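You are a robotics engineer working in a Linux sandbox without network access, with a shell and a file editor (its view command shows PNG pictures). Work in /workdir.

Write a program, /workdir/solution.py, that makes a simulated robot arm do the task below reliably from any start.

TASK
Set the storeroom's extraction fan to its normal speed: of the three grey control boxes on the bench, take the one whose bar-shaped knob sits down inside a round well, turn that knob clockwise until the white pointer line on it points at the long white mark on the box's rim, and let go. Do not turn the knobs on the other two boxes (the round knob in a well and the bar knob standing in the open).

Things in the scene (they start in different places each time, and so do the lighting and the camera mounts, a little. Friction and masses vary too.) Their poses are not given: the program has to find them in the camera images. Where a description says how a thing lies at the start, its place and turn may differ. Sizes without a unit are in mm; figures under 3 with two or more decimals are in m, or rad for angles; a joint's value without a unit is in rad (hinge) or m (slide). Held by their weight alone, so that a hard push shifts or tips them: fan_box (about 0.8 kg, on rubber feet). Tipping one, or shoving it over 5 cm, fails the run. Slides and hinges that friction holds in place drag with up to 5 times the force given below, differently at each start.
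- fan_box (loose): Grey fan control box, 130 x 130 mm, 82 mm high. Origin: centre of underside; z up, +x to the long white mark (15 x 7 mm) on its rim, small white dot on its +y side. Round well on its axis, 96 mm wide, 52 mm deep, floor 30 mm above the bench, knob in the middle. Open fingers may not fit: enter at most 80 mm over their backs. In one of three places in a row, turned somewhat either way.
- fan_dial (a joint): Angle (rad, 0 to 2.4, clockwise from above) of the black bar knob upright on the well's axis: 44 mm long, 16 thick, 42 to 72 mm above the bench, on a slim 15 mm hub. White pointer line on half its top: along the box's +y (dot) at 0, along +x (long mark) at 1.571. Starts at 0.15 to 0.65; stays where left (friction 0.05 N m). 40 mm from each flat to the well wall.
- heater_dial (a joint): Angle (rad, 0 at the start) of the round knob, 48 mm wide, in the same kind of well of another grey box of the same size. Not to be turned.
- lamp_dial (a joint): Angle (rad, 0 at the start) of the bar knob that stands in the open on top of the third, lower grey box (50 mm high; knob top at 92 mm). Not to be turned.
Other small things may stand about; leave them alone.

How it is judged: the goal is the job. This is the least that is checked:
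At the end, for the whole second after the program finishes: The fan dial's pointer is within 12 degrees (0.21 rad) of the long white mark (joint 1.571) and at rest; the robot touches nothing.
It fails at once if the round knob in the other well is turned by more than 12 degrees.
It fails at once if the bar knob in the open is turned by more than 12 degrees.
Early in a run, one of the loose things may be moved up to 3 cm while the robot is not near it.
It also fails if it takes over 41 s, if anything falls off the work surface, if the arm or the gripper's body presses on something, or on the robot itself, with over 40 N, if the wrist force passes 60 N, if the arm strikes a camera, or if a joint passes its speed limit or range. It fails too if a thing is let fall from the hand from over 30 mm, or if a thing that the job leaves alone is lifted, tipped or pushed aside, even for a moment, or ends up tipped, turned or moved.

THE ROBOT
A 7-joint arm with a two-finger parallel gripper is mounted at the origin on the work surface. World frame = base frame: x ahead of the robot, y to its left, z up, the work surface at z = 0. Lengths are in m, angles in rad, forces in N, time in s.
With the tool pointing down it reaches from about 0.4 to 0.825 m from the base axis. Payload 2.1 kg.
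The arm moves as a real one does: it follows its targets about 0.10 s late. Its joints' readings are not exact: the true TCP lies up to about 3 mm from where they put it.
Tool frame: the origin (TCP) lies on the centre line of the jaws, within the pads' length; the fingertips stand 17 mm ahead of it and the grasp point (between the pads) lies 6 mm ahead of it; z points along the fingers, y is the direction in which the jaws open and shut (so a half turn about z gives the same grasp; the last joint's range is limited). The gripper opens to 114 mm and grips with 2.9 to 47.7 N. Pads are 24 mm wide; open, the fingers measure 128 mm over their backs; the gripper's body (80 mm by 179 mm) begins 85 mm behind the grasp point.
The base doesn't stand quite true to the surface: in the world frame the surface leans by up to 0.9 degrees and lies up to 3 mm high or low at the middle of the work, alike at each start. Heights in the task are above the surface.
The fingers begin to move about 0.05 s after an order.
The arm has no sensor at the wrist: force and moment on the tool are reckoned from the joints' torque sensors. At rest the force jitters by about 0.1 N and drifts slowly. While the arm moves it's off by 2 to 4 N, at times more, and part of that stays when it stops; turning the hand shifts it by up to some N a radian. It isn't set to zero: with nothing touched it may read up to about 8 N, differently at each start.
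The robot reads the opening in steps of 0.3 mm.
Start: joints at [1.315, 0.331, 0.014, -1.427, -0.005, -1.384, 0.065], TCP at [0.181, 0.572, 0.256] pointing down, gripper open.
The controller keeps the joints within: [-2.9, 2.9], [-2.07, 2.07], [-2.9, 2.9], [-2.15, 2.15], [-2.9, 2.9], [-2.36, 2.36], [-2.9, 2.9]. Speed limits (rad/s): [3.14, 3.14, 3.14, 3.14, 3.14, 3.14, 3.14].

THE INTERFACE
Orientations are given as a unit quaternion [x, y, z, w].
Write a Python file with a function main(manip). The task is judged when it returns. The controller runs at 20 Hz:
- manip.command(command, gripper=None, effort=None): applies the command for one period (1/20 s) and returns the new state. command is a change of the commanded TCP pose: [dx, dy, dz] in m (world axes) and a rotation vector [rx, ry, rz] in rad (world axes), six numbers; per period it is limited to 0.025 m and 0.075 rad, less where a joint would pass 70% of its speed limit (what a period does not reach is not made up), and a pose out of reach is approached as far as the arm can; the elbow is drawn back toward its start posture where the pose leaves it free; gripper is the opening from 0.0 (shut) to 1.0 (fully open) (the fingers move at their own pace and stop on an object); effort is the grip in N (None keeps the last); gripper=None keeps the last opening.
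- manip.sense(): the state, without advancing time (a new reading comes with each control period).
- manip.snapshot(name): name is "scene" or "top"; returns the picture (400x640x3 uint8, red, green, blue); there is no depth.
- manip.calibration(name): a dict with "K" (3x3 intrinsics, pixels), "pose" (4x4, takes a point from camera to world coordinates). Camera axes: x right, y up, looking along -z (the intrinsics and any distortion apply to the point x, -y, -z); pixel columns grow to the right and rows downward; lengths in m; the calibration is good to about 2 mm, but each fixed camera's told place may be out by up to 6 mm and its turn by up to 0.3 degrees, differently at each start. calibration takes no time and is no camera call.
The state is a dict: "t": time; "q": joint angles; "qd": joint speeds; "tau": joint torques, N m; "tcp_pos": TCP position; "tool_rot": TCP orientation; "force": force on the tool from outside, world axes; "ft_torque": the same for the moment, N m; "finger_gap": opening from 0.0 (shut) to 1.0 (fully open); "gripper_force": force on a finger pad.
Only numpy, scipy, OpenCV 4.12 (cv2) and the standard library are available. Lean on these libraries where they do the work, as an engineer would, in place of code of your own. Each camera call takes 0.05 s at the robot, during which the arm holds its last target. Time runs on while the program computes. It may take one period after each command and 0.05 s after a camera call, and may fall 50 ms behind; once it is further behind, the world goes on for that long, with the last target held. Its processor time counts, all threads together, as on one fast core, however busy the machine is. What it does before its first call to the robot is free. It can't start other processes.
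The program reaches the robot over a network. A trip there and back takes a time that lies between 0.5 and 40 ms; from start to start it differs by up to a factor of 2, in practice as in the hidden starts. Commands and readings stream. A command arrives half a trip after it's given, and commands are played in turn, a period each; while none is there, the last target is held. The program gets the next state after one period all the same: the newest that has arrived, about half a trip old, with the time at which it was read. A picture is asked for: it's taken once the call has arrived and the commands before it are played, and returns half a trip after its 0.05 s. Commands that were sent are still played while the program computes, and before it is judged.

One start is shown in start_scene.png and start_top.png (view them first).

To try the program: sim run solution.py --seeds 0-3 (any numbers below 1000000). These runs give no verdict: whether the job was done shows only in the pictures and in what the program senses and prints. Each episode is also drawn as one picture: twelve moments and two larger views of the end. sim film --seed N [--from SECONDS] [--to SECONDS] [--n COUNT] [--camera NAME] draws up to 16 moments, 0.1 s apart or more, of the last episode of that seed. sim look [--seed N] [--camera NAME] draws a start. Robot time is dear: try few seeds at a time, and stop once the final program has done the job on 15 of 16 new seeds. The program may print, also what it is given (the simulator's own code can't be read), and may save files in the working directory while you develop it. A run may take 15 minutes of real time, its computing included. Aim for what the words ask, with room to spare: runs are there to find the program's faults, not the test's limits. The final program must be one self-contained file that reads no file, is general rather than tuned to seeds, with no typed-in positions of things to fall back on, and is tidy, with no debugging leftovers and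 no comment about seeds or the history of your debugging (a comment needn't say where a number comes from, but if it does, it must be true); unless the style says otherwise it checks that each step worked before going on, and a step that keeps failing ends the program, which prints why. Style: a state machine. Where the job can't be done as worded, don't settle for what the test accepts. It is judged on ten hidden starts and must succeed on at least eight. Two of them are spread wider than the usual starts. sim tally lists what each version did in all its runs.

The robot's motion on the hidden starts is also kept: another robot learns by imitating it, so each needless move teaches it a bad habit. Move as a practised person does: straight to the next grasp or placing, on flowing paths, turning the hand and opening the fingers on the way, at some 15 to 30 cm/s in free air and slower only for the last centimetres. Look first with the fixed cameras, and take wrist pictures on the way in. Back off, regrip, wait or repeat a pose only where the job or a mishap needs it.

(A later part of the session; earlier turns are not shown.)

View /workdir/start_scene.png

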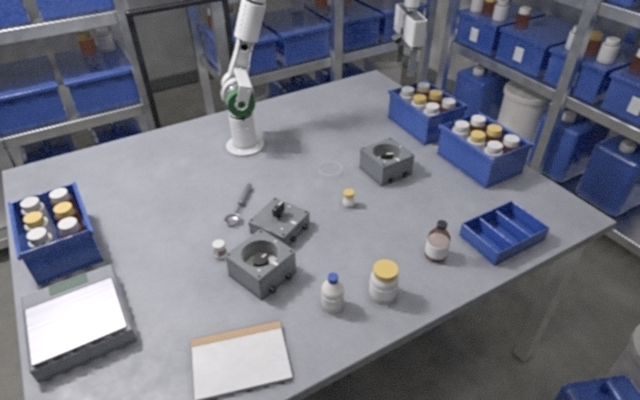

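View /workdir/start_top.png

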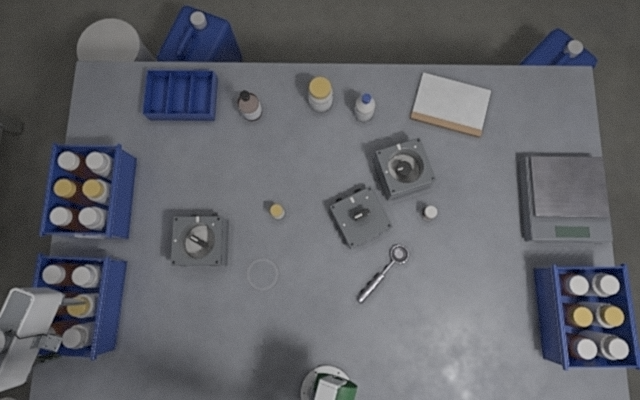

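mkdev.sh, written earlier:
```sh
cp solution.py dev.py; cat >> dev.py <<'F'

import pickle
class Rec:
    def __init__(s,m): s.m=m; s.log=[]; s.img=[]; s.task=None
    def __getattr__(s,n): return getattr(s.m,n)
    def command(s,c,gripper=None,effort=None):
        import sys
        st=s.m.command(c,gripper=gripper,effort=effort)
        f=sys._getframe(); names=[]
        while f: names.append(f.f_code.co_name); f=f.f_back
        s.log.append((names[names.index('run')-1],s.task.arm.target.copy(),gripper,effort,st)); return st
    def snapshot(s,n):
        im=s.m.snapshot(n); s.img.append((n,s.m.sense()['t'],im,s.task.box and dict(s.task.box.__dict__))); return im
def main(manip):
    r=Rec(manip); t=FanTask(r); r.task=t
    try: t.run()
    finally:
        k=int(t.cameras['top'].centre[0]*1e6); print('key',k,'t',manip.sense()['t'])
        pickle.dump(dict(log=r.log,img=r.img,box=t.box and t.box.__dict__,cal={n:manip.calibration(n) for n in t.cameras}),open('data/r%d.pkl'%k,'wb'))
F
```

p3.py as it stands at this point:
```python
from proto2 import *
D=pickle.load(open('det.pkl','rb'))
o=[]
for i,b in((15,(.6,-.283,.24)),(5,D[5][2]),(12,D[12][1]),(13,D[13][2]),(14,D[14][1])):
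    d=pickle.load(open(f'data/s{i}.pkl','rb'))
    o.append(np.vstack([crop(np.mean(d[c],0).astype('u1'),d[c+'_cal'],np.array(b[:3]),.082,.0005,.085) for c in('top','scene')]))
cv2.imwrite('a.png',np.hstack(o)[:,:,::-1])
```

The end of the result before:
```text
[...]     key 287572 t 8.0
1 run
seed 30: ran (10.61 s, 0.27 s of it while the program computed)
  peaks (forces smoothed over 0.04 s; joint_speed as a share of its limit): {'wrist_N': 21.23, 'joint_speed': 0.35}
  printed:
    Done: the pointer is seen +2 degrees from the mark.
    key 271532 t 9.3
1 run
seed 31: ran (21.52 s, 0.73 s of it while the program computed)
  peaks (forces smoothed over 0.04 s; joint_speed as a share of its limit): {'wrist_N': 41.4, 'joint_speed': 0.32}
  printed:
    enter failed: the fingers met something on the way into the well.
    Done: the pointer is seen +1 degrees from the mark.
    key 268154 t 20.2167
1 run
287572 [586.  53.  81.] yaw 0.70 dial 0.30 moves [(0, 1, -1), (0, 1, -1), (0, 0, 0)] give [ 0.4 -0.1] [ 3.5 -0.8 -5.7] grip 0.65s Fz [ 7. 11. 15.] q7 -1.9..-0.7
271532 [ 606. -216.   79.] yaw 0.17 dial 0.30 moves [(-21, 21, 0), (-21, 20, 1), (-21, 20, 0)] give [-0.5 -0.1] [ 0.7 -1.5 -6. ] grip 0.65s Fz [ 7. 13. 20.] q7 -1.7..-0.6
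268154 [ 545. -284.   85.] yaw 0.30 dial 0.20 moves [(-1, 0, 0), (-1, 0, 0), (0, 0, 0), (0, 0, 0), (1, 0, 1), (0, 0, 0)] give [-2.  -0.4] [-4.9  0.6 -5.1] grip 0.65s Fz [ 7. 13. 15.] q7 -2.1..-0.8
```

```bash
cd /workdir; cat solution.py; python3 -m pyflakes solution.py; awk 'length>120' solution.py
```

```text
"""Turn the fan box's bar knob, down in its well, until its pointer is at the long mark.

Both fixed cameras find the boxes that have a well and pick the one with a bar in it. The hand
goes into the well half open, centres itself on the bar by touch, turns it, lets go and rises.
The scene camera checks the box on the way in and after the turn, and the pointer at the end.
"""
from dataclasses import dataclass

import cv2
import numpy as np
from scipy.interpolate import BPoly
from scipy.spatial.transform import Rotation

cv2.setNumThreads(1)

# Units are m, rad, N and s. The fan box and its knob:
LID_Z, LID_HALF, WELL_R = 0.082, 0.065, 0.048
RIM_R = 0.056                   # how far the rim's marks lie from the axis
KNOB_Z, BAR_LENGTH, BAR_THICKNESS = 0.073, 0.044, 0.016
DIAL_GOAL, DIAL_END = np.pi / 2, 2.4
DIAL_AT_START = (0.1, 0.72)

# Vision:
SEARCH_AREA = (0.2, -0.65), (0.9, 0.65)
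CAMERAS_DIFFER = 0.024          # the most by which the two cameras place a lid apart
MAX_TRACKED_TURN = 1.2          # short of the quarter turn at which the lid's outline repeats
YAW_NOISE = 0.035               # a smaller change of the box's yaw is not taken for a turn
WELL_CANDIDATES = 4
MIN_LID_SCORE, MIN_TRACK_SCORE, MIN_BAR_SCORE, MIN_POINTER_SCORE = 0.9, 0.7, 0.65, 0.18

# The robot:
PERIOD = 0.05
MAX_OPENING, FINGERTIP = 0.114, 0.017
WRIST_RANGE = 2.6               # of the last joint, with a margin to its limit
TRAVEL_SPEED, ENTRY_SPEED, TURN_SPEED, ACCELERATION = 0.28, 0.08, 1.1, 0.6

# The grasp:
ENTRY_GAP = 0.047               # leaves about 15 mm both to the bar and to the well's wall
MOUTH_CLEARANCE = 0.02          # fingertips over the lid where the path turns vertical
RECHECK_HEIGHT = 0.06           # fingertips over the lid when the box is looked at again
CLEAR_HEIGHT = 0.07             # fingertips over the lid after leaving the well
GRASP_DEPTH = 0.032             # fingertips below the lid
TOUCH_EFFORT, GRIP_EFFORT = 4.0, 30.0
BLOCKED_FORCE = 14.0
PRESS_FORCE, MAX_PRESS = 14.0, 35.0
PRESS_GAIN, MAX_SINK = 4.5e-5, 0.012      # per period and newton of error; in all
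GIVE = 0.2                      # share of the sideways deflection followed per period

# Checks and retries:
HELD_TOLERANCE, SEEN_TOLERANCE = 0.06, 0.17
ATTEMPTS, LAST_RETRY_TIME = 3, 25.0


class Failed(Exception):
    """A step did not work."""


def wrap(angle):
    return (angle + np.pi) % (2 * np.pi) - np.pi


def heading(angle):
    return np.stack([np.cos(angle), np.sin(angle)], -1)


# ---------------------------------------------------------------- matching figures in pictures

class Pattern:
    """A flat figure: edge points with their normals' angles, and light (+) or dark (-) spots."""

    def __init__(self, edges=(), spots=(), edge_weight=1.0):
        edges, spots = np.reshape(edges, (-1, 3)), np.reshape(spots, (-1, 3))
        self.points = np.vstack([edges[:, :2], spots[:, :2]])
        self.normals = np.r_[edges[:, 2], np.zeros(len(spots))]
        self.edge_weights = np.r_[np.full(len(edges), edge_weight / max(len(edges), 1)), np.zeros(len(spots))]
        self.spot_weights = np.r_[np.zeros(len(edges)), spots[:, 2] / max(np.abs(spots[:, 2]).sum(), 1)]


def circle_edges(radius, count):
    angles = np.linspace(0, 2 * np.pi, count, endpoint=False)
    return np.c_[radius * heading(angles), angles]


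def rectangle_edges(half_x, half_y, count_x, count_y):
    along_x = np.linspace(-half_x, half_x, count_x + 2)[1:-1]
    along_y = np.linspace(-half_y, half_y, count_y + 2)[1:-1]
    return np.array([(x, side * half_y, np.pi / 2) for x in along_x for side in (-1, 1)]
                    + [(side * half_x, y, 0.0) for y in along_y for side in (-1, 1)])


LID = Pattern(
    edges=np.vstack([circle_edges(WELL_R, 32), rectangle_edges(LID_HALF, LID_HALF, 8, 8)]),
    spots=[(RIM_R + d, 0, 1) for d in (-0.004, 0, 0.004)]
    + [(*RIM_R * heading(DIAL_GOAL - dial), 1) for dial in (0, DIAL_END)]
    + [(x * RIM_R, y * RIM_R, -0.7) for x in (-1, 1) for y in (-1, 1)],
    edge_weight=2.0)
WELL = Pattern(edges=circle_edges(WELL_R, 32))
BAR_KNOB = Pattern(
    edges=rectangle_edges(BAR_LENGTH / 2, BAR_THICKNESS / 2, 8, 2),
    spots=[(r, 0, 1) for r in np.linspace(0.003, 0.018, 8)])
POINTER = Pattern(
    edges=rectangle_edges(BAR_LENGTH / 4, 0.003, 6, 0) + [BAR_LENGTH / 4, 0, 0],
    spots=[(r, y, -0.5 if y else 1) for r in np.linspace(0.002, 0.02, 10) for y in (-0.005, 0, 0.005)],
    edge_weight=0.5)


class Camera:
    def __init__(self, calibration):
        self.K, self.pose = np.asarray(calibration["K"]), np.asarray(calibration["pose"])
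        self.centre = self.pose[:3, 3]

    def plane_to_image(self, z):
        """Homography from (x, y) on the level plane at height z to pixels."""
        plane = np.c_[[1, 0, 0], [0, 1, 0], [0, 0, z] - self.centre]
        return self.K @ np.diag([1, -1, -1]) @ self.pose[:3, :3].T @ plane


class PlaneView:
    """A picture laid flat on a level plane, as maps of edge direction and of small spots."""
    PIXEL = 0.0015

    def __init__(self, camera, image, z, low, high):
        self.low = np.asarray(low, float)
        size = np.ceil((np.asarray(high) - self.low) / self.PIXEL).astype(int)
        grid = np.array([[self.PIXEL, 0, self.low[0]], [0, self.PIXEL, self.low[1]], [0, 0, 1]])
        grey = cv2.warpPerspective(
            cv2.cvtColor(image, cv2.COLOR_RGB2GRAY), camera.plane_to_image(z) @ grid, tuple(size.tolist()),
            flags=cv2.INTER_CUBIC | cv2.WARP_INVERSE_MAP, borderMode=cv2.BORDER_REPLICATE)
        light = cv2.GaussianBlur(np.log(grey + np.float32(10)), (0, 0), 0.9)
        gx, gy = (cv2.Sobel(light, -1, *order, scale=1 / 8) for order in ((1, 0), (0, 1)))
        steepness = np.hypot(gx, gy) + 1e-6
        scale = 1 / (steepness * (steepness + 0.03))
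        spot = light - np.log(cv2.medianBlur(grey, 13) + np.float32(10))
        # Doubling the gradient's angle makes an edge count alike whichever side is lighter.
        self.maps = cv2.merge([(gx * gx - gy * gy) * scale, 2 * gx * gy * scale, spot / (np.abs(spot) + 0.2)])

    @classmethod
    def around(cls, camera, image, z, centre, reach):
        return cls(camera, image, z, centre[:2] - reach, centre[:2] + reach)

    def scores(self, pattern, places, yaw):
        """How well the pattern, turned by yaw, matches at each of the places."""
        points = pattern.points @ heading(np.array([yaw, yaw + np.pi / 2]))
        pixels = ((places - self.low) / self.PIXEL).astype(np.float32)[:, None] + (points / self.PIXEL).astype(np.float32)
        weights = np.c_[pattern.edge_weights[:, None] * heading(2 * (pattern.normals + yaw)), pattern.spot_weights]
        samples = cv2.remap(self.maps, pixels, None, cv2.INTER_LINEAR)
        return samples.reshape(len(places), -1) @ weights.ravel().astype(np.float32)

    def fit(self, pattern, guess, reach, turn, step=0.003, turn_step=0.06):
        """The best (x, y, yaw) within reach and turn of the guess, coarse to fine, and its score."""
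        pose = np.array(guess, float)
        for _ in range(4):
            count, turn_count = int(round(reach / step)), int(round(turn / turn_step))
            places = pose[:2] + step * np.mgrid[-count:count + 1, -count:count + 1].reshape(2, -1).T
            yaws = pose[2] + turn_step * np.arange(-turn_count, turn_count + 1)
            scores = np.array([self.scores(pattern, places, yaw) for yaw in yaws])
            i, j = np.unravel_index(scores.argmax(), scores.shape)
            pose = np.r_[places[j], yaws[i]]
            step, turn_step = step / 2.5, turn_step / 2.5
            reach, turn = min(reach, 2 * step), min(turn, 2 * turn_step)
        return pose, float(scores.max())

    def score_map(self, pattern):
        """The unturned pattern's edge score at every pixel."""
        half = int(np.abs(pattern.points).max() / self.PIXEL) + 2
        columns, rows = (np.rint(pattern.points / self.PIXEL).astype(int) + half).T
        total = 0
        for channel, weights in enumerate((pattern.edge_weights[:, None] * heading(2 * pattern.normals)).T):
            kernel = np.zeros((2 * half + 1,) * 2, np.float32)
            kernel[rows, columns] = weights
            total = total + cv2.filter2D(self.maps[..., channel], -1, kernel)
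        return total


# ---------------------------------------------------------------- finding the box

@dataclass
class FanBox:
    centre: np.ndarray          # the well's axis at lid height, in the world
    yaw: float                  # direction of the long mark
    dial: float
    seen_at: np.ndarray         # (x, y, yaw) as the scene camera alone places it

    @property
    def pointer(self):
        return self.yaw + DIAL_GOAL - self.dial


def triangulate(cameras, poses):
    """The point nearest to every camera's line of sight and to the lid's nominal height."""
    normal = np.diag([0.0, 0.0, 1.0])
    target = np.array([0.0, 0.0, LID_Z])
    for name, pose in poses.items():
        point = np.r_[pose[:2], LID_Z]
        ray = point - cameras[name].centre
        across = np.eye(3) - np.outer(ray, ray) / (ray @ ray)
        normal += across
        target += across @ point
    return np.linalg.solve(normal, target)


def match_knob(pattern, cameras, images, poses, dial_range):
    """The dial angle at which the pattern best matches the knob's top, and its mean score."""
    dials = np.arange(*dial_range, 0.02)
    total = np.zeros(len(dials))
    for name, pose in poses.items():
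        view = PlaneView.around(cameras[name], images[name], KNOB_Z, pose, 0.05)
        total += [view.scores(pattern, pose[None, :2], pose[2] + DIAL_GOAL - dial)[0] for dial in dials]
    return dials[total.argmax()], total.max() / len(poses)


def fit_lid(views, place):
    """A lid's pose in each view and its mean score. Glare can hide the marks that tell the
    square's sides apart from one camera, so the two cameras choose the quarter turn together."""
    fits = []
    for quarter in (-1, 0, 1):
        in_top, top_score = views["top"].fit(LID, [*place, quarter * np.pi / 2], 0.03, np.pi / 4)
        in_scene, scene_score = views["scene"].fit(LID, in_top, CAMERAS_DIFFER, 0.06)
        fits.append(({"top": in_top, "scene": in_scene}, (top_score + scene_score) / 2))
    return max(fits, key=lambda fit: fit[1])


def find_fan_box(cameras, images, dial_range):
    """Of the boxes with a well, the one that holds a bar knob; None if there is none."""
    views = {name: PlaneView(cameras[name], images[name], LID_Z, *SEARCH_AREA) for name in images}
    slack = np.ones((int(2 * CAMERAS_DIFFER / PlaneView.PIXEL),) * 2, np.uint8)
    wells = views["top"].score_map(WELL) + cv2.dilate(views["scene"].score_map(WELL), slack)
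    best, best_score = None, MIN_BAR_SCORE
    for _ in range(WELL_CANDIDATES):
        pixel = cv2.minMaxLoc(wells)[3]
        cv2.circle(wells, pixel, int(LID_HALF / PlaneView.PIXEL), -1, cv2.FILLED)
        poses, lid_score = fit_lid(views, SEARCH_AREA[0] + PlaneView.PIXEL * np.array(pixel))
        if lid_score < MIN_LID_SCORE:
            continue
        _, score = match_knob(BAR_KNOB, cameras, images, poses, dial_range)
        if score > best_score:
            dial, _ = match_knob(POINTER, cameras, images, poses, dial_range)
            yaw = 0.7 * poses["top"][2] + 0.3 * poses["scene"][2]
            best, best_score = FanBox(triangulate(cameras, poses), yaw, dial, poses["scene"]), score
    return best


def track_box(camera, image, box, reach, turns):
    """The box in a new scene picture, moved within reach and turned within turns; None if lost."""
    view = PlaneView.around(camera, image, LID_Z, box.seen_at, reach + 0.11)
    pose, score = view.fit(LID, box.seen_at + [0, 0, np.mean(turns)], reach, np.ptp(turns) / 2)
    if score < MIN_TRACK_SCORE:
        return None
    yaw = pose[2] if abs(pose[2] - box.yaw) > YAW_NOISE else box.yaw
    return FanBox(box.centre + np.r_[(pose - box.seen_at)[:2], 0], yaw, box.dial, pose)


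# ---------------------------------------------------------------- moving the arm

def pointing_down(yaw):
    """The tool pointing down with its x axis, which runs along the pads, at the given yaw."""
    return Rotation.from_euler("xz", [np.pi, yaw])


def smooth(fraction):
    fraction = np.clip(fraction, 0, 1)
    return fraction * fraction * (3 - 2 * fraction)


def timed(path, speed_limits):
    """Resample a dense path of (x, y, z, yaw) at the control period, from rest to rest."""
    steps = np.diff(path, axis=0)
    lengths = np.maximum(np.linalg.norm(steps[:, :3], axis=1), np.abs(steps[:, 3]) * TRAVEL_SPEED / TURN_SPEED)
    lengths = np.maximum(lengths, 1e-7)
    distance = np.r_[0, np.cumsum(lengths)]
    squared = np.full(len(path), speed_limits) ** 2
    squared[[0, -1]] = 0
    gain = 2 * ACCELERATION * distance
    squared = np.minimum(np.minimum.accumulate(squared - gain) + gain,
                         np.minimum.accumulate((squared + gain)[::-1])[::-1] - gain)
    speed = np.sqrt(np.maximum(squared, 1e-10))
    times = np.r_[0, np.cumsum(2 * lengths / (speed[1:] + speed[:-1]))]
    ticks = np.linspace(0, times[-1], int(np.ceil(times[-1] / PERIOD)) + 1)[1:]
    return np.column_stack([np.interp(ticks, times, column) for column in path.T])


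def line(start, goal, speed):
    return timed(np.linspace(start, goal, 100), speed)


def polar(pose):
    return np.array([np.hypot(*pose[:2]), np.arctan2(pose[1], pose[0]), pose[2]])


def arc(start, goal):
    """A dense curve about the base that sets off level and arrives from straight above."""
    first, last = polar(start), polar(goal)
    above = np.r_[last[:2], max(first[2], last[2])]
    bezier = BPoly(np.array([first, np.r_[(first + last)[:2] / 2, above[2]], above, last])[:, None], [0, 1])
    radius, bearing, z = bezier(np.linspace(0, 1, 300)).T
    curve = np.c_[radius[:, None] * heading(bearing), z]
    along = np.r_[0, np.cumsum(np.linalg.norm(np.diff(curve, axis=0), axis=1))]
    return np.c_[curve, start[3] + (goal[3] - start[3]) * smooth(along / (0.95 * along[-1]))]


def swoop(start, grasp, mouth_z):
    """One flowing path to the well's mouth and on straight down, slowing for the last centimetres."""
    mouth = np.r_[grasp[:2], mouth_z, grasp[3]]
    path = np.vstack([arc(start, mouth), np.linspace(mouth, grasp, 60)[1:]])
    return timed(path, np.interp(path[:, 2], [mouth_z, mouth_z + 0.07], [ENTRY_SPEED, TRAVEL_SPEED]))


class Arm:
    """Keeps the commanded pose (x, y, z, yaw) and the newest state."""

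    def __init__(self, manip):
        self.manip = manip
        self.state = manip.sense()
        self.rotation = Rotation.from_quat(self.state["tool_rot"])
        self.target = self.pose

    @property
    def pose(self):
        x_axis = Rotation.from_quat(self.state["tool_rot"]).apply([1, 0, 0])
        return np.r_[self.state["tcp_pos"], np.arctan2(x_axis[1], x_axis[0])]

    @property
    def gap(self):
        return self.state["finger_gap"] * MAX_OPENING

    @property
    def force(self):
        return np.array(self.state["force"])

    @property
    def wrist(self):
        return self.state["q"][6]

    def step(self, target=None, gap=None, effort=None):
        target = self.target if target is None else np.array(target)
        rotation = pointing_down(target[3])
        change = np.r_[target[:3] - self.target[:3], (rotation * self.rotation.inv()).as_rotvec()]
        self.target, self.rotation = target, rotation
        self.state = self.manip.command(change, gripper=None if gap is None else gap / MAX_OPENING, effort=effort)

    def follow(self, path):
        for target in path:
            self.step(target)

    def wait_for(self, condition, seconds, step=None):
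        for _ in range(round(seconds / PERIOD)):
            if condition():
                return True
            (step or self.step)()
        return condition()

    def close_lightly(self):
        """Close the fingers until they meet something."""
        gaps = []
        for _ in range(round(1.0 / PERIOD)):
            self.step(gap=0.0, effort=TOUCH_EFFORT)
            gaps.append(self.gap)
            if len(gaps) > 3 and gaps[-2] - gaps[-1] < 0.0005:
                break


class Hold:
    """Moves a hand that holds the knob.

    It presses down, since the knob's friction would otherwise spin the box on its feet, and
    sideways it follows the arm's deflection, so that the hand comes to lie on the knob's axis.
    """

    def __init__(self, arm):
        self.arm = arm
        self.free_force = arm.force[2]
        self.free_error = (arm.pose - arm.target)[:2]
        self.lowest = arm.target[2] - MAX_SINK

    @property
    def press(self):
        return self.arm.force[2] - self.free_force

    def step(self, yaw=None):
        arm = self.arm
        target = arm.target.copy()
        target[:2] += GIVE * ((arm.pose - target)[:2] - self.free_error)
        target[2] = max(target[2] - PRESS_GAIN * (PRESS_FORCE - self.press), self.lowest)
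        target[3] = target[3] if yaw is None else yaw
        arm.step(target, gap=0.0, effort=GRIP_EFFORT)
        if abs(self.press) > MAX_PRESS:
            raise Failed("the knob pushes back too hard")


# ---------------------------------------------------------------- the state machine

class FanTask:
    """Each state is a method that returns the next state, or raises Failed."""

    def __init__(self, manip):
        self.manip = manip
        self.arm = Arm(manip)
        self.cameras = {name: Camera(manip.calibration(name)) for name in ("top", "scene")}
        self.home = self.arm.target
        self.dial_range = DIAL_AT_START
        self.box = None
        self.hold = None
        self.pointer_from_hand = 0.0
        self.turns = 0

    def run(self):
        state, failures = self.locate, 0
        while state is not None:
            try:
                state = state()
            except Failed as failure:
                failures += 1
                print(f"{state.__name__} failed: {failure}.")
                self.leave_well()
                if failures >= ATTEMPTS or self.arm.state["t"] > LAST_RETRY_TIME:
                    print("Giving up: the fan is not confirmed to be at its normal speed.")
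                    return
                state = self.clear_view

    # States

    def locate(self):
        images = {name: self.manip.snapshot(name) for name in self.cameras}
        self.box = find_fan_box(self.cameras, images, self.dial_range)
        if self.box is None:
            raise Failed("no box with a bar knob in a well is in sight")
        if abs(self.box.dial - DIAL_GOAL) < 2 * HELD_TOLERANCE:
            print("Done: both cameras show the pointer at the mark.")
            return None
        return self.enter

    def enter(self):
        """Go down into the well, looking once more on the way in case the box was moved."""
        arm = self.arm
        arm.step(gap=ENTRY_GAP)
        grasp = self.grasp_pose()
        path = swoop(arm.target, grasp, self.tcp_height(MOUTH_CLEARANCE))
        near = np.argmax(path[:, 2] < self.tcp_height(RECHECK_HEIGHT))
        arm.follow(path[:near])
        yaw = self.box.yaw
        if self.look_again(0.042, (-0.36, 0.36)) is None:
            raise Failed("the box is no longer where it was seen")
        if np.linalg.norm(self.box.centre[:2] - grasp[:2]) > 0.003 or abs(self.box.yaw - yaw) > 0.08:
            path = swoop(arm.target, self.grasp_pose(), self.tcp_height(MOUTH_CLEARANCE))
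        else:
            path = path[near:]
        if abs(arm.gap - ENTRY_GAP) > 0.005:
            raise Failed("the fingers are not at the width that fits the well")
        free = arm.force
        for target in path:
            arm.step(target)
            if np.linalg.norm(arm.force - free) > BLOCKED_FORCE:
                raise Failed("the fingers met something on the way into the well")
        if not arm.wait_for(lambda: np.linalg.norm((arm.pose - arm.target)[:3]) < 0.006, 0.6):
            raise Failed("the hand did not reach the knob")
        return self.grip

    def grip(self):
        """Close lightly, move over if one finger meets the bar first, then grip and press."""
        arm = self.arm
        self.hold = Hold(arm)
        free = arm.force
        arm.close_lightly()
        jaw = heading(arm.target[3] + np.pi / 2)
        push = (arm.force - free)[:2] @ jaw
        offset = (arm.gap - BAR_THICKNESS) / 2
        if abs(push) > 1.5 and offset > 0.0015:
            arm.follow(line(arm.target, arm.target + np.r_[np.sign(push) * offset * jaw, 0, 0], ENTRY_SPEED))
        pressed = arm.wait_for(lambda: self.hold.press > PRESS_FORCE / 2 and self.on_bar(), 1.5, self.hold.step)
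        if not pressed:
            raise Failed(f"no firm hold on the bar ({1000 * arm.gap:.0f} mm between the fingers)")
        self.pointer_from_hand = np.pi * np.round((self.box.pointer - arm.target[3]) / np.pi)
        self.dial_range = (0, DIAL_END)
        self.turns = 0
        return self.turn

    def turn(self):
        """Turn the bar to the mark, and further if the box is seen to have turned with it.

        The hand may hide the box from that look; then the check after letting go decides.
        """
        arm = self.arm
        angle = self.turn_left()
        if abs(arm.wrist - angle) > WRIST_RANGE + 0.2:
            raise Failed("the wrist has no room left for the turn")
        for target in line(arm.target, arm.target + [0, 0, 0, angle], TRAVEL_SPEED):
            self.hold.step(target[3])
        arm.wait_for(lambda: abs(wrap(arm.pose[3] - arm.target[3])) < 0.02, 0.5, self.hold.step)
        if not self.on_bar():
            raise Failed("the bar slipped in the fingers")
        dragged = np.clip(angle, -MAX_TRACKED_TURN, MAX_TRACKED_TURN)
        self.look_again(0.015, (min(dragged, 0) - 0.1, max(dragged, 0) + 0.1))
        self.turns += 1
        if abs(self.turn_left()) < HELD_TOLERANCE:
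            return self.release
        if self.turns >= ATTEMPTS:
            raise Failed("the box keeps turning with the knob")
        return self.turn

    def release(self):
        self.leave_well()
        if self.arm.gap < ENTRY_GAP - 0.005:
            raise Failed("the fingers did not open")
        return self.verify

    def verify(self):
        image = self.look_again(0.015, (-0.36, 0.36))
        if image is None:
            raise Failed("the box is no longer where it was seen")
        dial, score = match_knob(POINTER, self.cameras, {"scene": image}, {"scene": self.box.seen_at}, self.dial_range)
        if score < MIN_POINTER_SCORE:
            print("Done by the hand's angle; the pointer is not clear enough in the last picture to read.")
            return None
        report = f"the pointer is seen {np.degrees(dial - DIAL_GOAL):+.0f} degrees from the mark"
        if abs(dial - DIAL_GOAL) > SEEN_TOLERANCE:
            raise Failed(report)
        print(f"Done: {report}.")
        return None

    def clear_view(self):
        """Take the arm back to where both cameras see the boxes."""
        if self.box is not None:
            self.arm.follow(timed(arc(self.home, self.arm.target)[::-1], TRAVEL_SPEED))
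        return self.locate

    # Helpers

    def look_again(self, reach, turns):
        """Update the box from a new scene picture and return the picture; None if it does not show the box."""
        image = self.manip.snapshot("scene")
        box = track_box(self.cameras["scene"], image, self.box, reach, turns)
        if box is None:
            return None
        self.box = box
        return image

    def tcp_height(self, over_lid):
        """The TCP's height that puts the fingertips so far over the lid."""
        return self.box.centre[2] + FINGERTIP + over_lid

    def grasp_pose(self):
        """On the well's axis, at the nearest hand yaw along the bar that leaves the wrist room to turn."""
        arm, box = self.arm, self.box
        changes = wrap(box.pointer - arm.target[3]) + np.pi * np.arange(-1, 2)
        wrist = arm.wrist + polar(box.centre)[1] - polar(arm.pose)[1] - changes
        excess = np.maximum(np.abs(wrist), np.abs(wrist + DIAL_GOAL - box.dial)) - WRIST_RANGE
        change = changes[np.argmin(np.abs(changes) + 100 * np.maximum(excess, 0))]
        return np.r_[box.centre[:2], self.tcp_height(-GRASP_DEPTH), arm.target[3] + change]

    def turn_left(self):
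        """The hand's turn that brings the held bar's pointer to the mark."""
        return wrap(self.box.yaw - self.arm.target[3] - self.pointer_from_hand)

    def on_bar(self):
        return abs(self.arm.gap - BAR_THICKNESS) < 0.002

    def leave_well(self):
        """Open the fingers as far as the well allows and rise straight out of it."""
        arm = self.arm
        if self.box is None or arm.target[2] > self.tcp_height(RECHECK_HEIGHT):
            return
        arm.step(gap=ENTRY_GAP)
        arm.wait_for(lambda: arm.gap > BAR_THICKNESS + 0.003, 1.0)
        arm.follow(line(arm.target, np.r_[arm.target[:2], self.tcp_height(CLEAR_HEIGHT), arm.target[3]], TRAVEL_SPEED))


def main(manip):
    FanTask(manip).run()
        pixels = ((places - self.low) / self.PIXEL).astype(np.float32)[:, None] + (points / self.PIXEL).astype(np.float32)
```

```bash
cd /workdir; python3 - <<'E'
s=open('solution.py').read()
s=s.replace('''        pixels = ((places - self.low) / self.PIXEL).astype(np.float32)[:, None] + (points / self.PIXEL).astype(np.float32)
''','''        pixels = np.float32((places - self.low) / self.PIXEL)[:, None] + np.float32(points / self.PIXEL)
''').replace("PRESS_GAIN, MAX_SINK = 4.5e-5, 0.012      # per period and newton of error; in all","PRESS_GAIN = 4.5e-5             # descent per period for each newton of press still lacking\nMAX_SINK = 0.012                # how far below the grasp the target may go while pressing")
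open('solution.py','w').write(s)
import pickle,numpy as np,solution as S
D=pickle.load(open('det.pkl','rb'))
for i in range(16):
    d=pickle.load(open(f'data/s{i}.pkl','rb'));C={n:S.Camera(d[n+'_cal']) for n in('top','scene')};I={n:d[n][0] for n in C}
    V={n:S.PlaneView(C[n],I[n],S.LID_Z,*S.SEARCH_AREA) for n in C};o=[]
    for b in D[i][:3]:
        p,l=S.fit_lid(V,b[:2]);o.append((round(l,2),round(float(S.match_knob(S.BAR_KNOB,C,I,p,S.DIAL_AT_START)[1]),2)))
    print(sorted(o))
E
sim run solution.py --seeds 100-107
```

```text
[(0.85, -0.04), (1.42, 1.16), (1.59, 0.36)]
[(0.66, -0.16), (1.38, 1.15), (1.47, 0.32)]
[(0.82, -0.01), (1.35, 1.05), (1.54, 0.27)]
[(0.66, -0.04), (1.52, 1.16), (1.56, 0.26)]
[(0.8, -0.23), (1.33, 1.04), (1.37, 0.33)]
[(0.63, -0.03), (1.52, 1.14), (1.62, 0.58)]
[(0.5, 0.03), (1.38, 1.15), (1.39, 0.16)]
[(0.65, 0.0), (1.46, 1.11), (1.54, 0.41)]
[(0.65, -0.12), (1.28, 1.03), (1.57, 0.28)]
[(0.84, -0.31), (1.44, 1.07), (1.64, 0.39)]
[(0.64, 0.05), (1.3, 0.45), (1.32, 1.06)]
[(0.64, -0.08), (1.35, 1.11), (1.65, 0.34)]
[(0.61, 0.01), (1.66, 0.02), (1.67, 0.81)]
[(0.73, -0.23), (1.41, 1.03), (1.53, 0.54)]
[(0.69, 0.23), (1.4, 0.89), (1.47, 0.15)]
[(0.66, -0.23), (1.19, 0.34), (1.37, 0.96)]
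seed 100: ran (11.13 s, 0.21 s of it while the program computed)
  peaks (forces smoothed over 0.04 s; joint_speed as a share of its limit): {'wrist_N': 19.47, 'joint_speed': 0.33}
  printed:
    Done: the pointer is seen -3 degrees from the mark.
seed 101: ran (10.62 s, 0.23 s of it while the program computed)
  peaks (forces smoothed over 0.04 s; joint_speed as a share of its limit): {'wrist_N': 16.72, 'joint_speed': 0.32}
  printed:
    Done: the pointer is seen -1 degrees from the mark.
seed 102: ran (9.26 s, 0.36 s of it while the program computed)
  peaks (forces smoothed over 0.04 s; joint_speed as a share of its limit): {'wrist_N': 20.03, 'joint_speed': 0.33}
  printed:
    Done: the pointer is seen +2 degrees from the mark.
seed 103: ran (11.14 s, 0.29 s of it while the program computed)
  peaks (forces smoothed over 0.04 s; joint_speed as a share of its limit): {'wrist_N': 19.7, 'joint_speed': 0.32}
  printed:
    Done: the pointer is seen -1 degrees from the mark.
seed 104: ran (8.6 s, 0.23 s of it while the program computed)
  peaks (forces smoothed over 0.04 s; joint_speed as a share of its limit): {'wrist_N': 16.55, 'joint_speed': 0.32}
  printed:
    Done: the pointer is seen +5 degrees from the mark.
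seed 105: ran (9.51 s, 0.27 s of it while the program computed)
  peaks (forces smoothed over 0.04 s; joint_speed as a share of its limit): {'wrist_N': 19.65, 'joint_speed': 0.32}
  printed:
    Done: the pointer is seen +1 degrees from the mark.
seed 106: ran (11.06 s, 0.21 s of it while the program computed)
  peaks (forces smoothed over 0.04 s; joint_speed as a share of its limit): {'wrist_N': 18.41, 'joint_speed': 0.33}
  printed:
    Done: the pointer is seen +5 degrees from the mark.
seed 107: ran (11.29 s, 0.33 s of it while the program computed)
  peaks (forces smoothed over 0.04 s; joint_speed as a share of its limit): {'wrist_N': 19.64, 'joint_speed': 0.33}
  printed:
    Done: the pointer is seen -4 degrees from the mark.
seed 100 drawn, picture: /workdir/pics/film_39_100.png
seed 101 drawn, picture: /workdir/pics/film_39_101.png
seed 102 drawn, picture: /workdir/pics/film_39_102.png
seed 103 drawn, picture: /workdir/pics/film_39_103.png
seed 104 drawn, picture: /workdir/pics/film_39_104.png
seed 105 drawn, picture: /workdir/pics/film_39_105.png
seed 106 drawn, picture: /workdir/pics/film_39_106.png
seed 107 drawn, picture: /workdir/pics/film_39_107.png
8 run
```

```bash
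cd /workdir; sim run solution.py --seeds 108-115 | grep -v printed; sim tally; python3 - <<'E'
import cv2,glob,numpy as np
fs=sorted(glob.glob('pics/film_*_1[01][0-9].png'),key=lambda f:f[-7:])
o=[]
for f in fs:
    im=cv2.imread(f);a=im[0:225,0:300];c=im[675:,600:][130:330,130:490]
    c=cv2.resize(c,None,fx=1.35,fy=1.35,interpolation=cv2.INTER_CUBIC);cv2.putText(c,f[-7:-4],(3,16),0,.6,(0,255,255));o.append(c)
cv2.imwrite('a.png',np.vstack([np.hstack(o[i:i+4]) for i in range(0,16,4)]))
E
```

View /workdir/a.png

```text
seed 108: ran (11.13 s, 0.28 s of it while the program computed)
  peaks (forces smoothed over 0.04 s; joint_speed as a share of its limit): {'wrist_N': 18.89, 'joint_speed': 0.32}
    Done: the pointer is seen +2 degrees from the mark.
seed 109: ran (10.18 s, 0.23 s of it while the program computed)
  peaks (forces smoothed over 0.04 s; joint_speed as a share of its limit): {'wrist_N': 18.81, 'joint_speed': 0.32}
    Done: the pointer is seen -1 degrees from the mark.
seed 110: ran (10.43 s, 0.38 s of it while the program computed)
  peaks (forces smoothed over 0.04 s; joint_speed as a share of its limit): {'wrist_N': 18.21, 'joint_speed': 0.37}
    Done: the pointer is seen +2 degrees from the mark.
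seed 111: ran (10.4 s, 0.32 s of it while the program computed)
  peaks (forces smoothed over 0.04 s; joint_speed as a share of its limit): {'wrist_N': 17.94, 'joint_speed': 0.32}
    Done: the pointer is seen +1 degrees from the mark.
seed 112: ran (8.38 s, 0.33 s of it while the program computed)
  peaks (forces smoothed over 0.04 s; joint_speed as a share of its limit): {'wrist_N': 18.87, 'joint_speed': 0.32}
    Done: the pointer is seen +2 degrees from the mark.
seed 113: ran (9.26 s, 0.43 s of it while the program computed)
  peaks (forces smoothed over 0.04 s; joint_speed as a share of its limit): {'wrist_N': 19.25, 'joint_speed': 0.32}
    Done: the pointer is seen -1 degrees from the mark.
seed 114: ran (9.57 s, 0.25 s of it while the program computed)
  peaks (forces smoothed over 0.04 s; joint_speed as a share of its limit): {'wrist_N': 19.74, 'joint_speed': 0.33}
    Done: the pointer is seen +3 degrees from the mark.
seed 115: ran (9.37 s, 0.17 s of it while the program computed)
  peaks (forces smoothed over 0.04 s; joint_speed as a share of its limit): {'wrist_N': 17.4, 'joint_speed': 0.33}
    Done: the pointer is seen +4 degrees from the mark.
seed 108 drawn, picture: /workdir/pics/film_47_108.png
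seed 109 drawn, picture: /workdir/pics/film_47_109.png
seed 110 drawn, picture: /workdir/pics/film_47_110.png
seed 111 drawn, picture: /workdir/pics/film_47_111.png
seed 112 drawn, picture: /workdir/pics/film_47_112.png
seed 113 drawn, picture: /workdir/pics/film_47_113.png
seed 114 drawn, picture: /workdir/pics/film_47_114.png
seed 115 drawn, picture: /workdir/pics/film_47_115.png
8 run
version 1, grab.py: 2 runs, on seeds 0-1; peak wrist force 0 N, highest fall 0 mm, largest shift of a thing to be left alone 0 mm
version 2, grab.py: 16 runs, on seeds 0-15; peak wrist force 0 N, highest fall 0 mm, largest shift of a thing to be left alone 0 mm
version 3, dev.py: 2 runs, on seeds 0-1; peak wrist force 7 N, highest fall 0 mm, largest shift of a thing to be left alone 0 mm
version 4, dev.py: 2 runs, on seeds 0-1; peak wrist force 20 N, highest fall 0 mm, largest shift of a thing to be left alone 0 mm
version 5, dev.py: 6 runs, on seeds 2,4,12,14,20-21; peak wrist force 21 N, highest fall 0 mm, largest shift of a thing to be left alone 0 mm
version 6, dev.py: 1 runs, on seeds 14; peak wrist force 21 N, highest fall 0 mm, largest shift of a thing to be left alone 0 mm
version 7, inj.py: 1 runs, on seeds 30; peak wrist force 21 N, highest fall 0 mm, largest shift of a thing to be left alone 0 mm
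version 8, inj.py: 1 runs, on seeds 31; peak wrist force 41 N, highest fall 0 mm, largest shift of a thing to be left alone 0 mm
version 9, solution.py as it stands: 16 runs, on seeds 100-115; peak wrist force 20 N, highest fall 0 mm, largest shift of a thing to be left alone 0 mm
```

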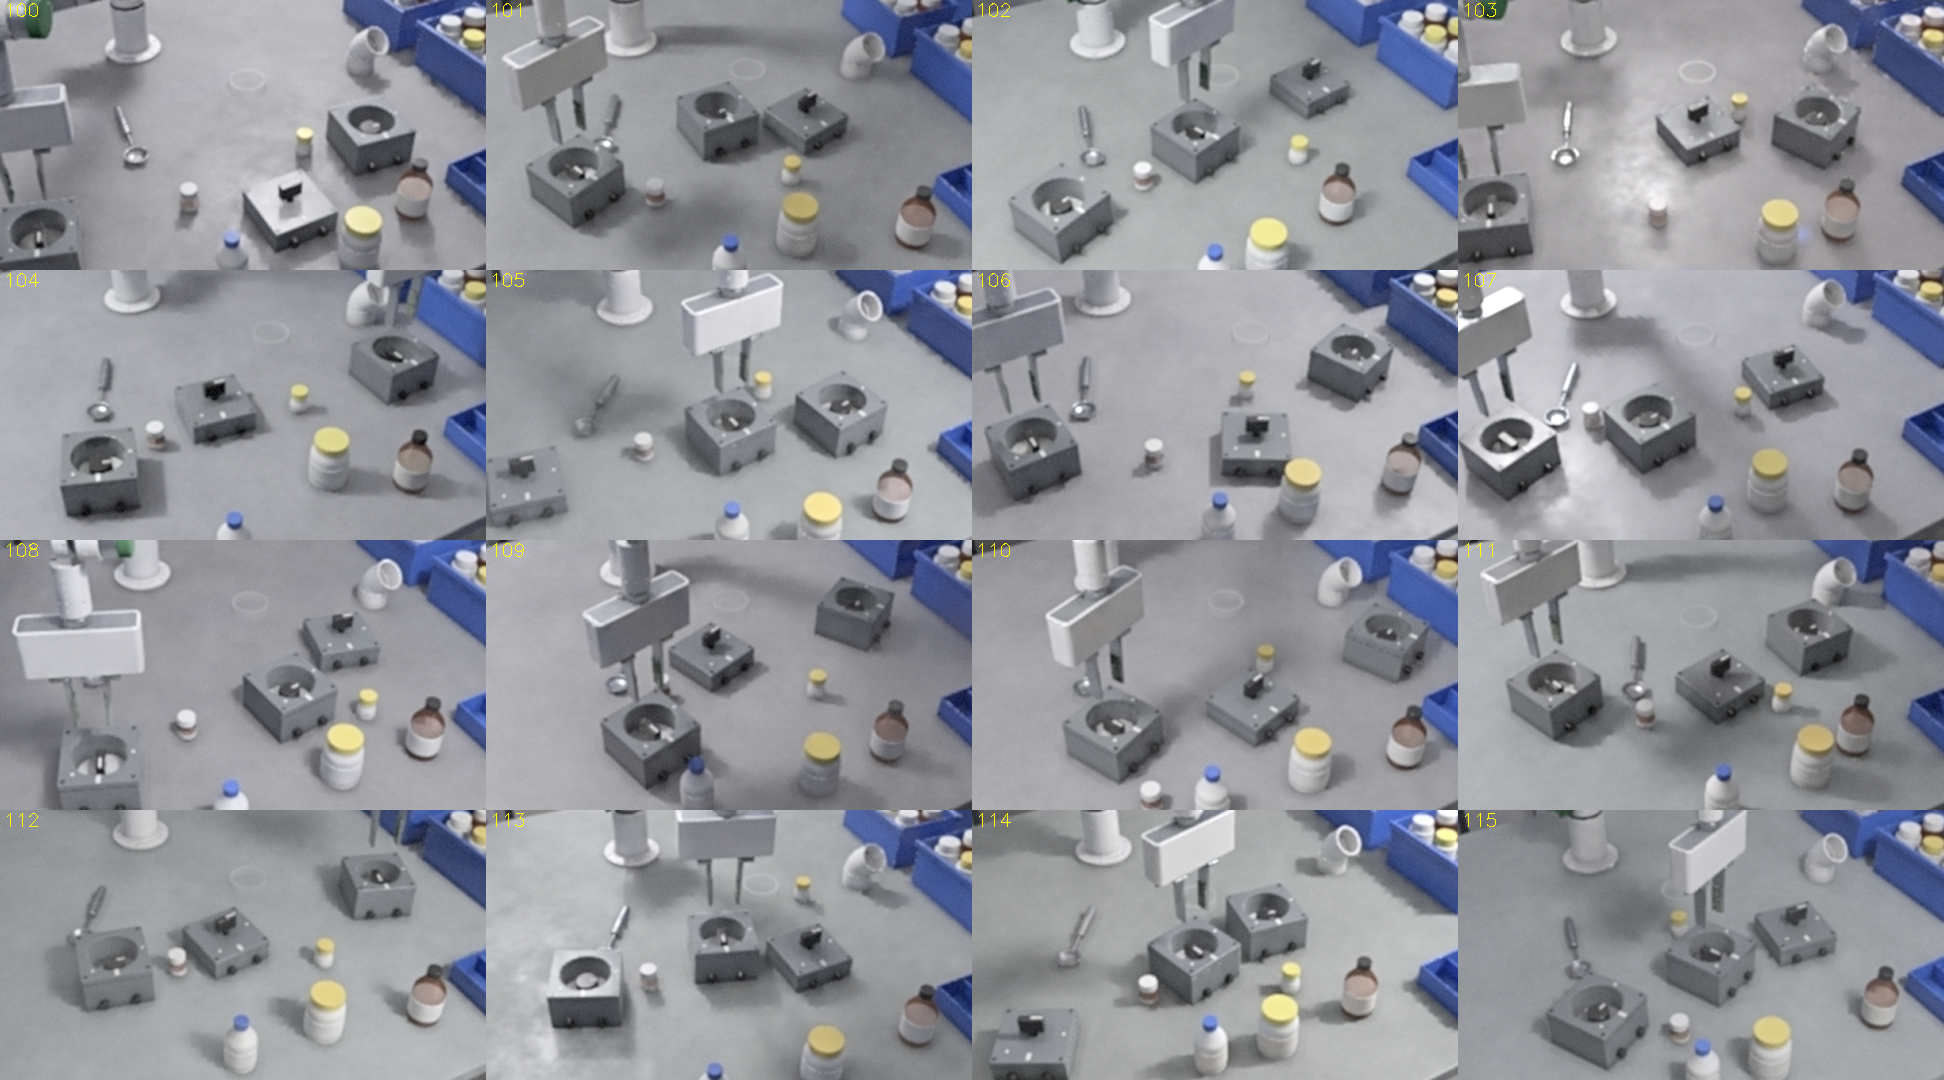

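```bash
cd /workdir; rm -rf data __pycache__ a.png b.png det.pkl ctl.py vis.py dev.py inj.py grab.py mkdev.sh p3.py proto*.py show.py summ.py t[1-4].py; ls; sim tally | tail -1
```

```text
pics
solution.py
start_scene.png
start_top.png
version 9, solution.py as it stands: 16 runs, on seeds 100-115; peak wrist force 20 N, highest fall 0 mm, largest shift of a thing to be left alone 0 mm
```

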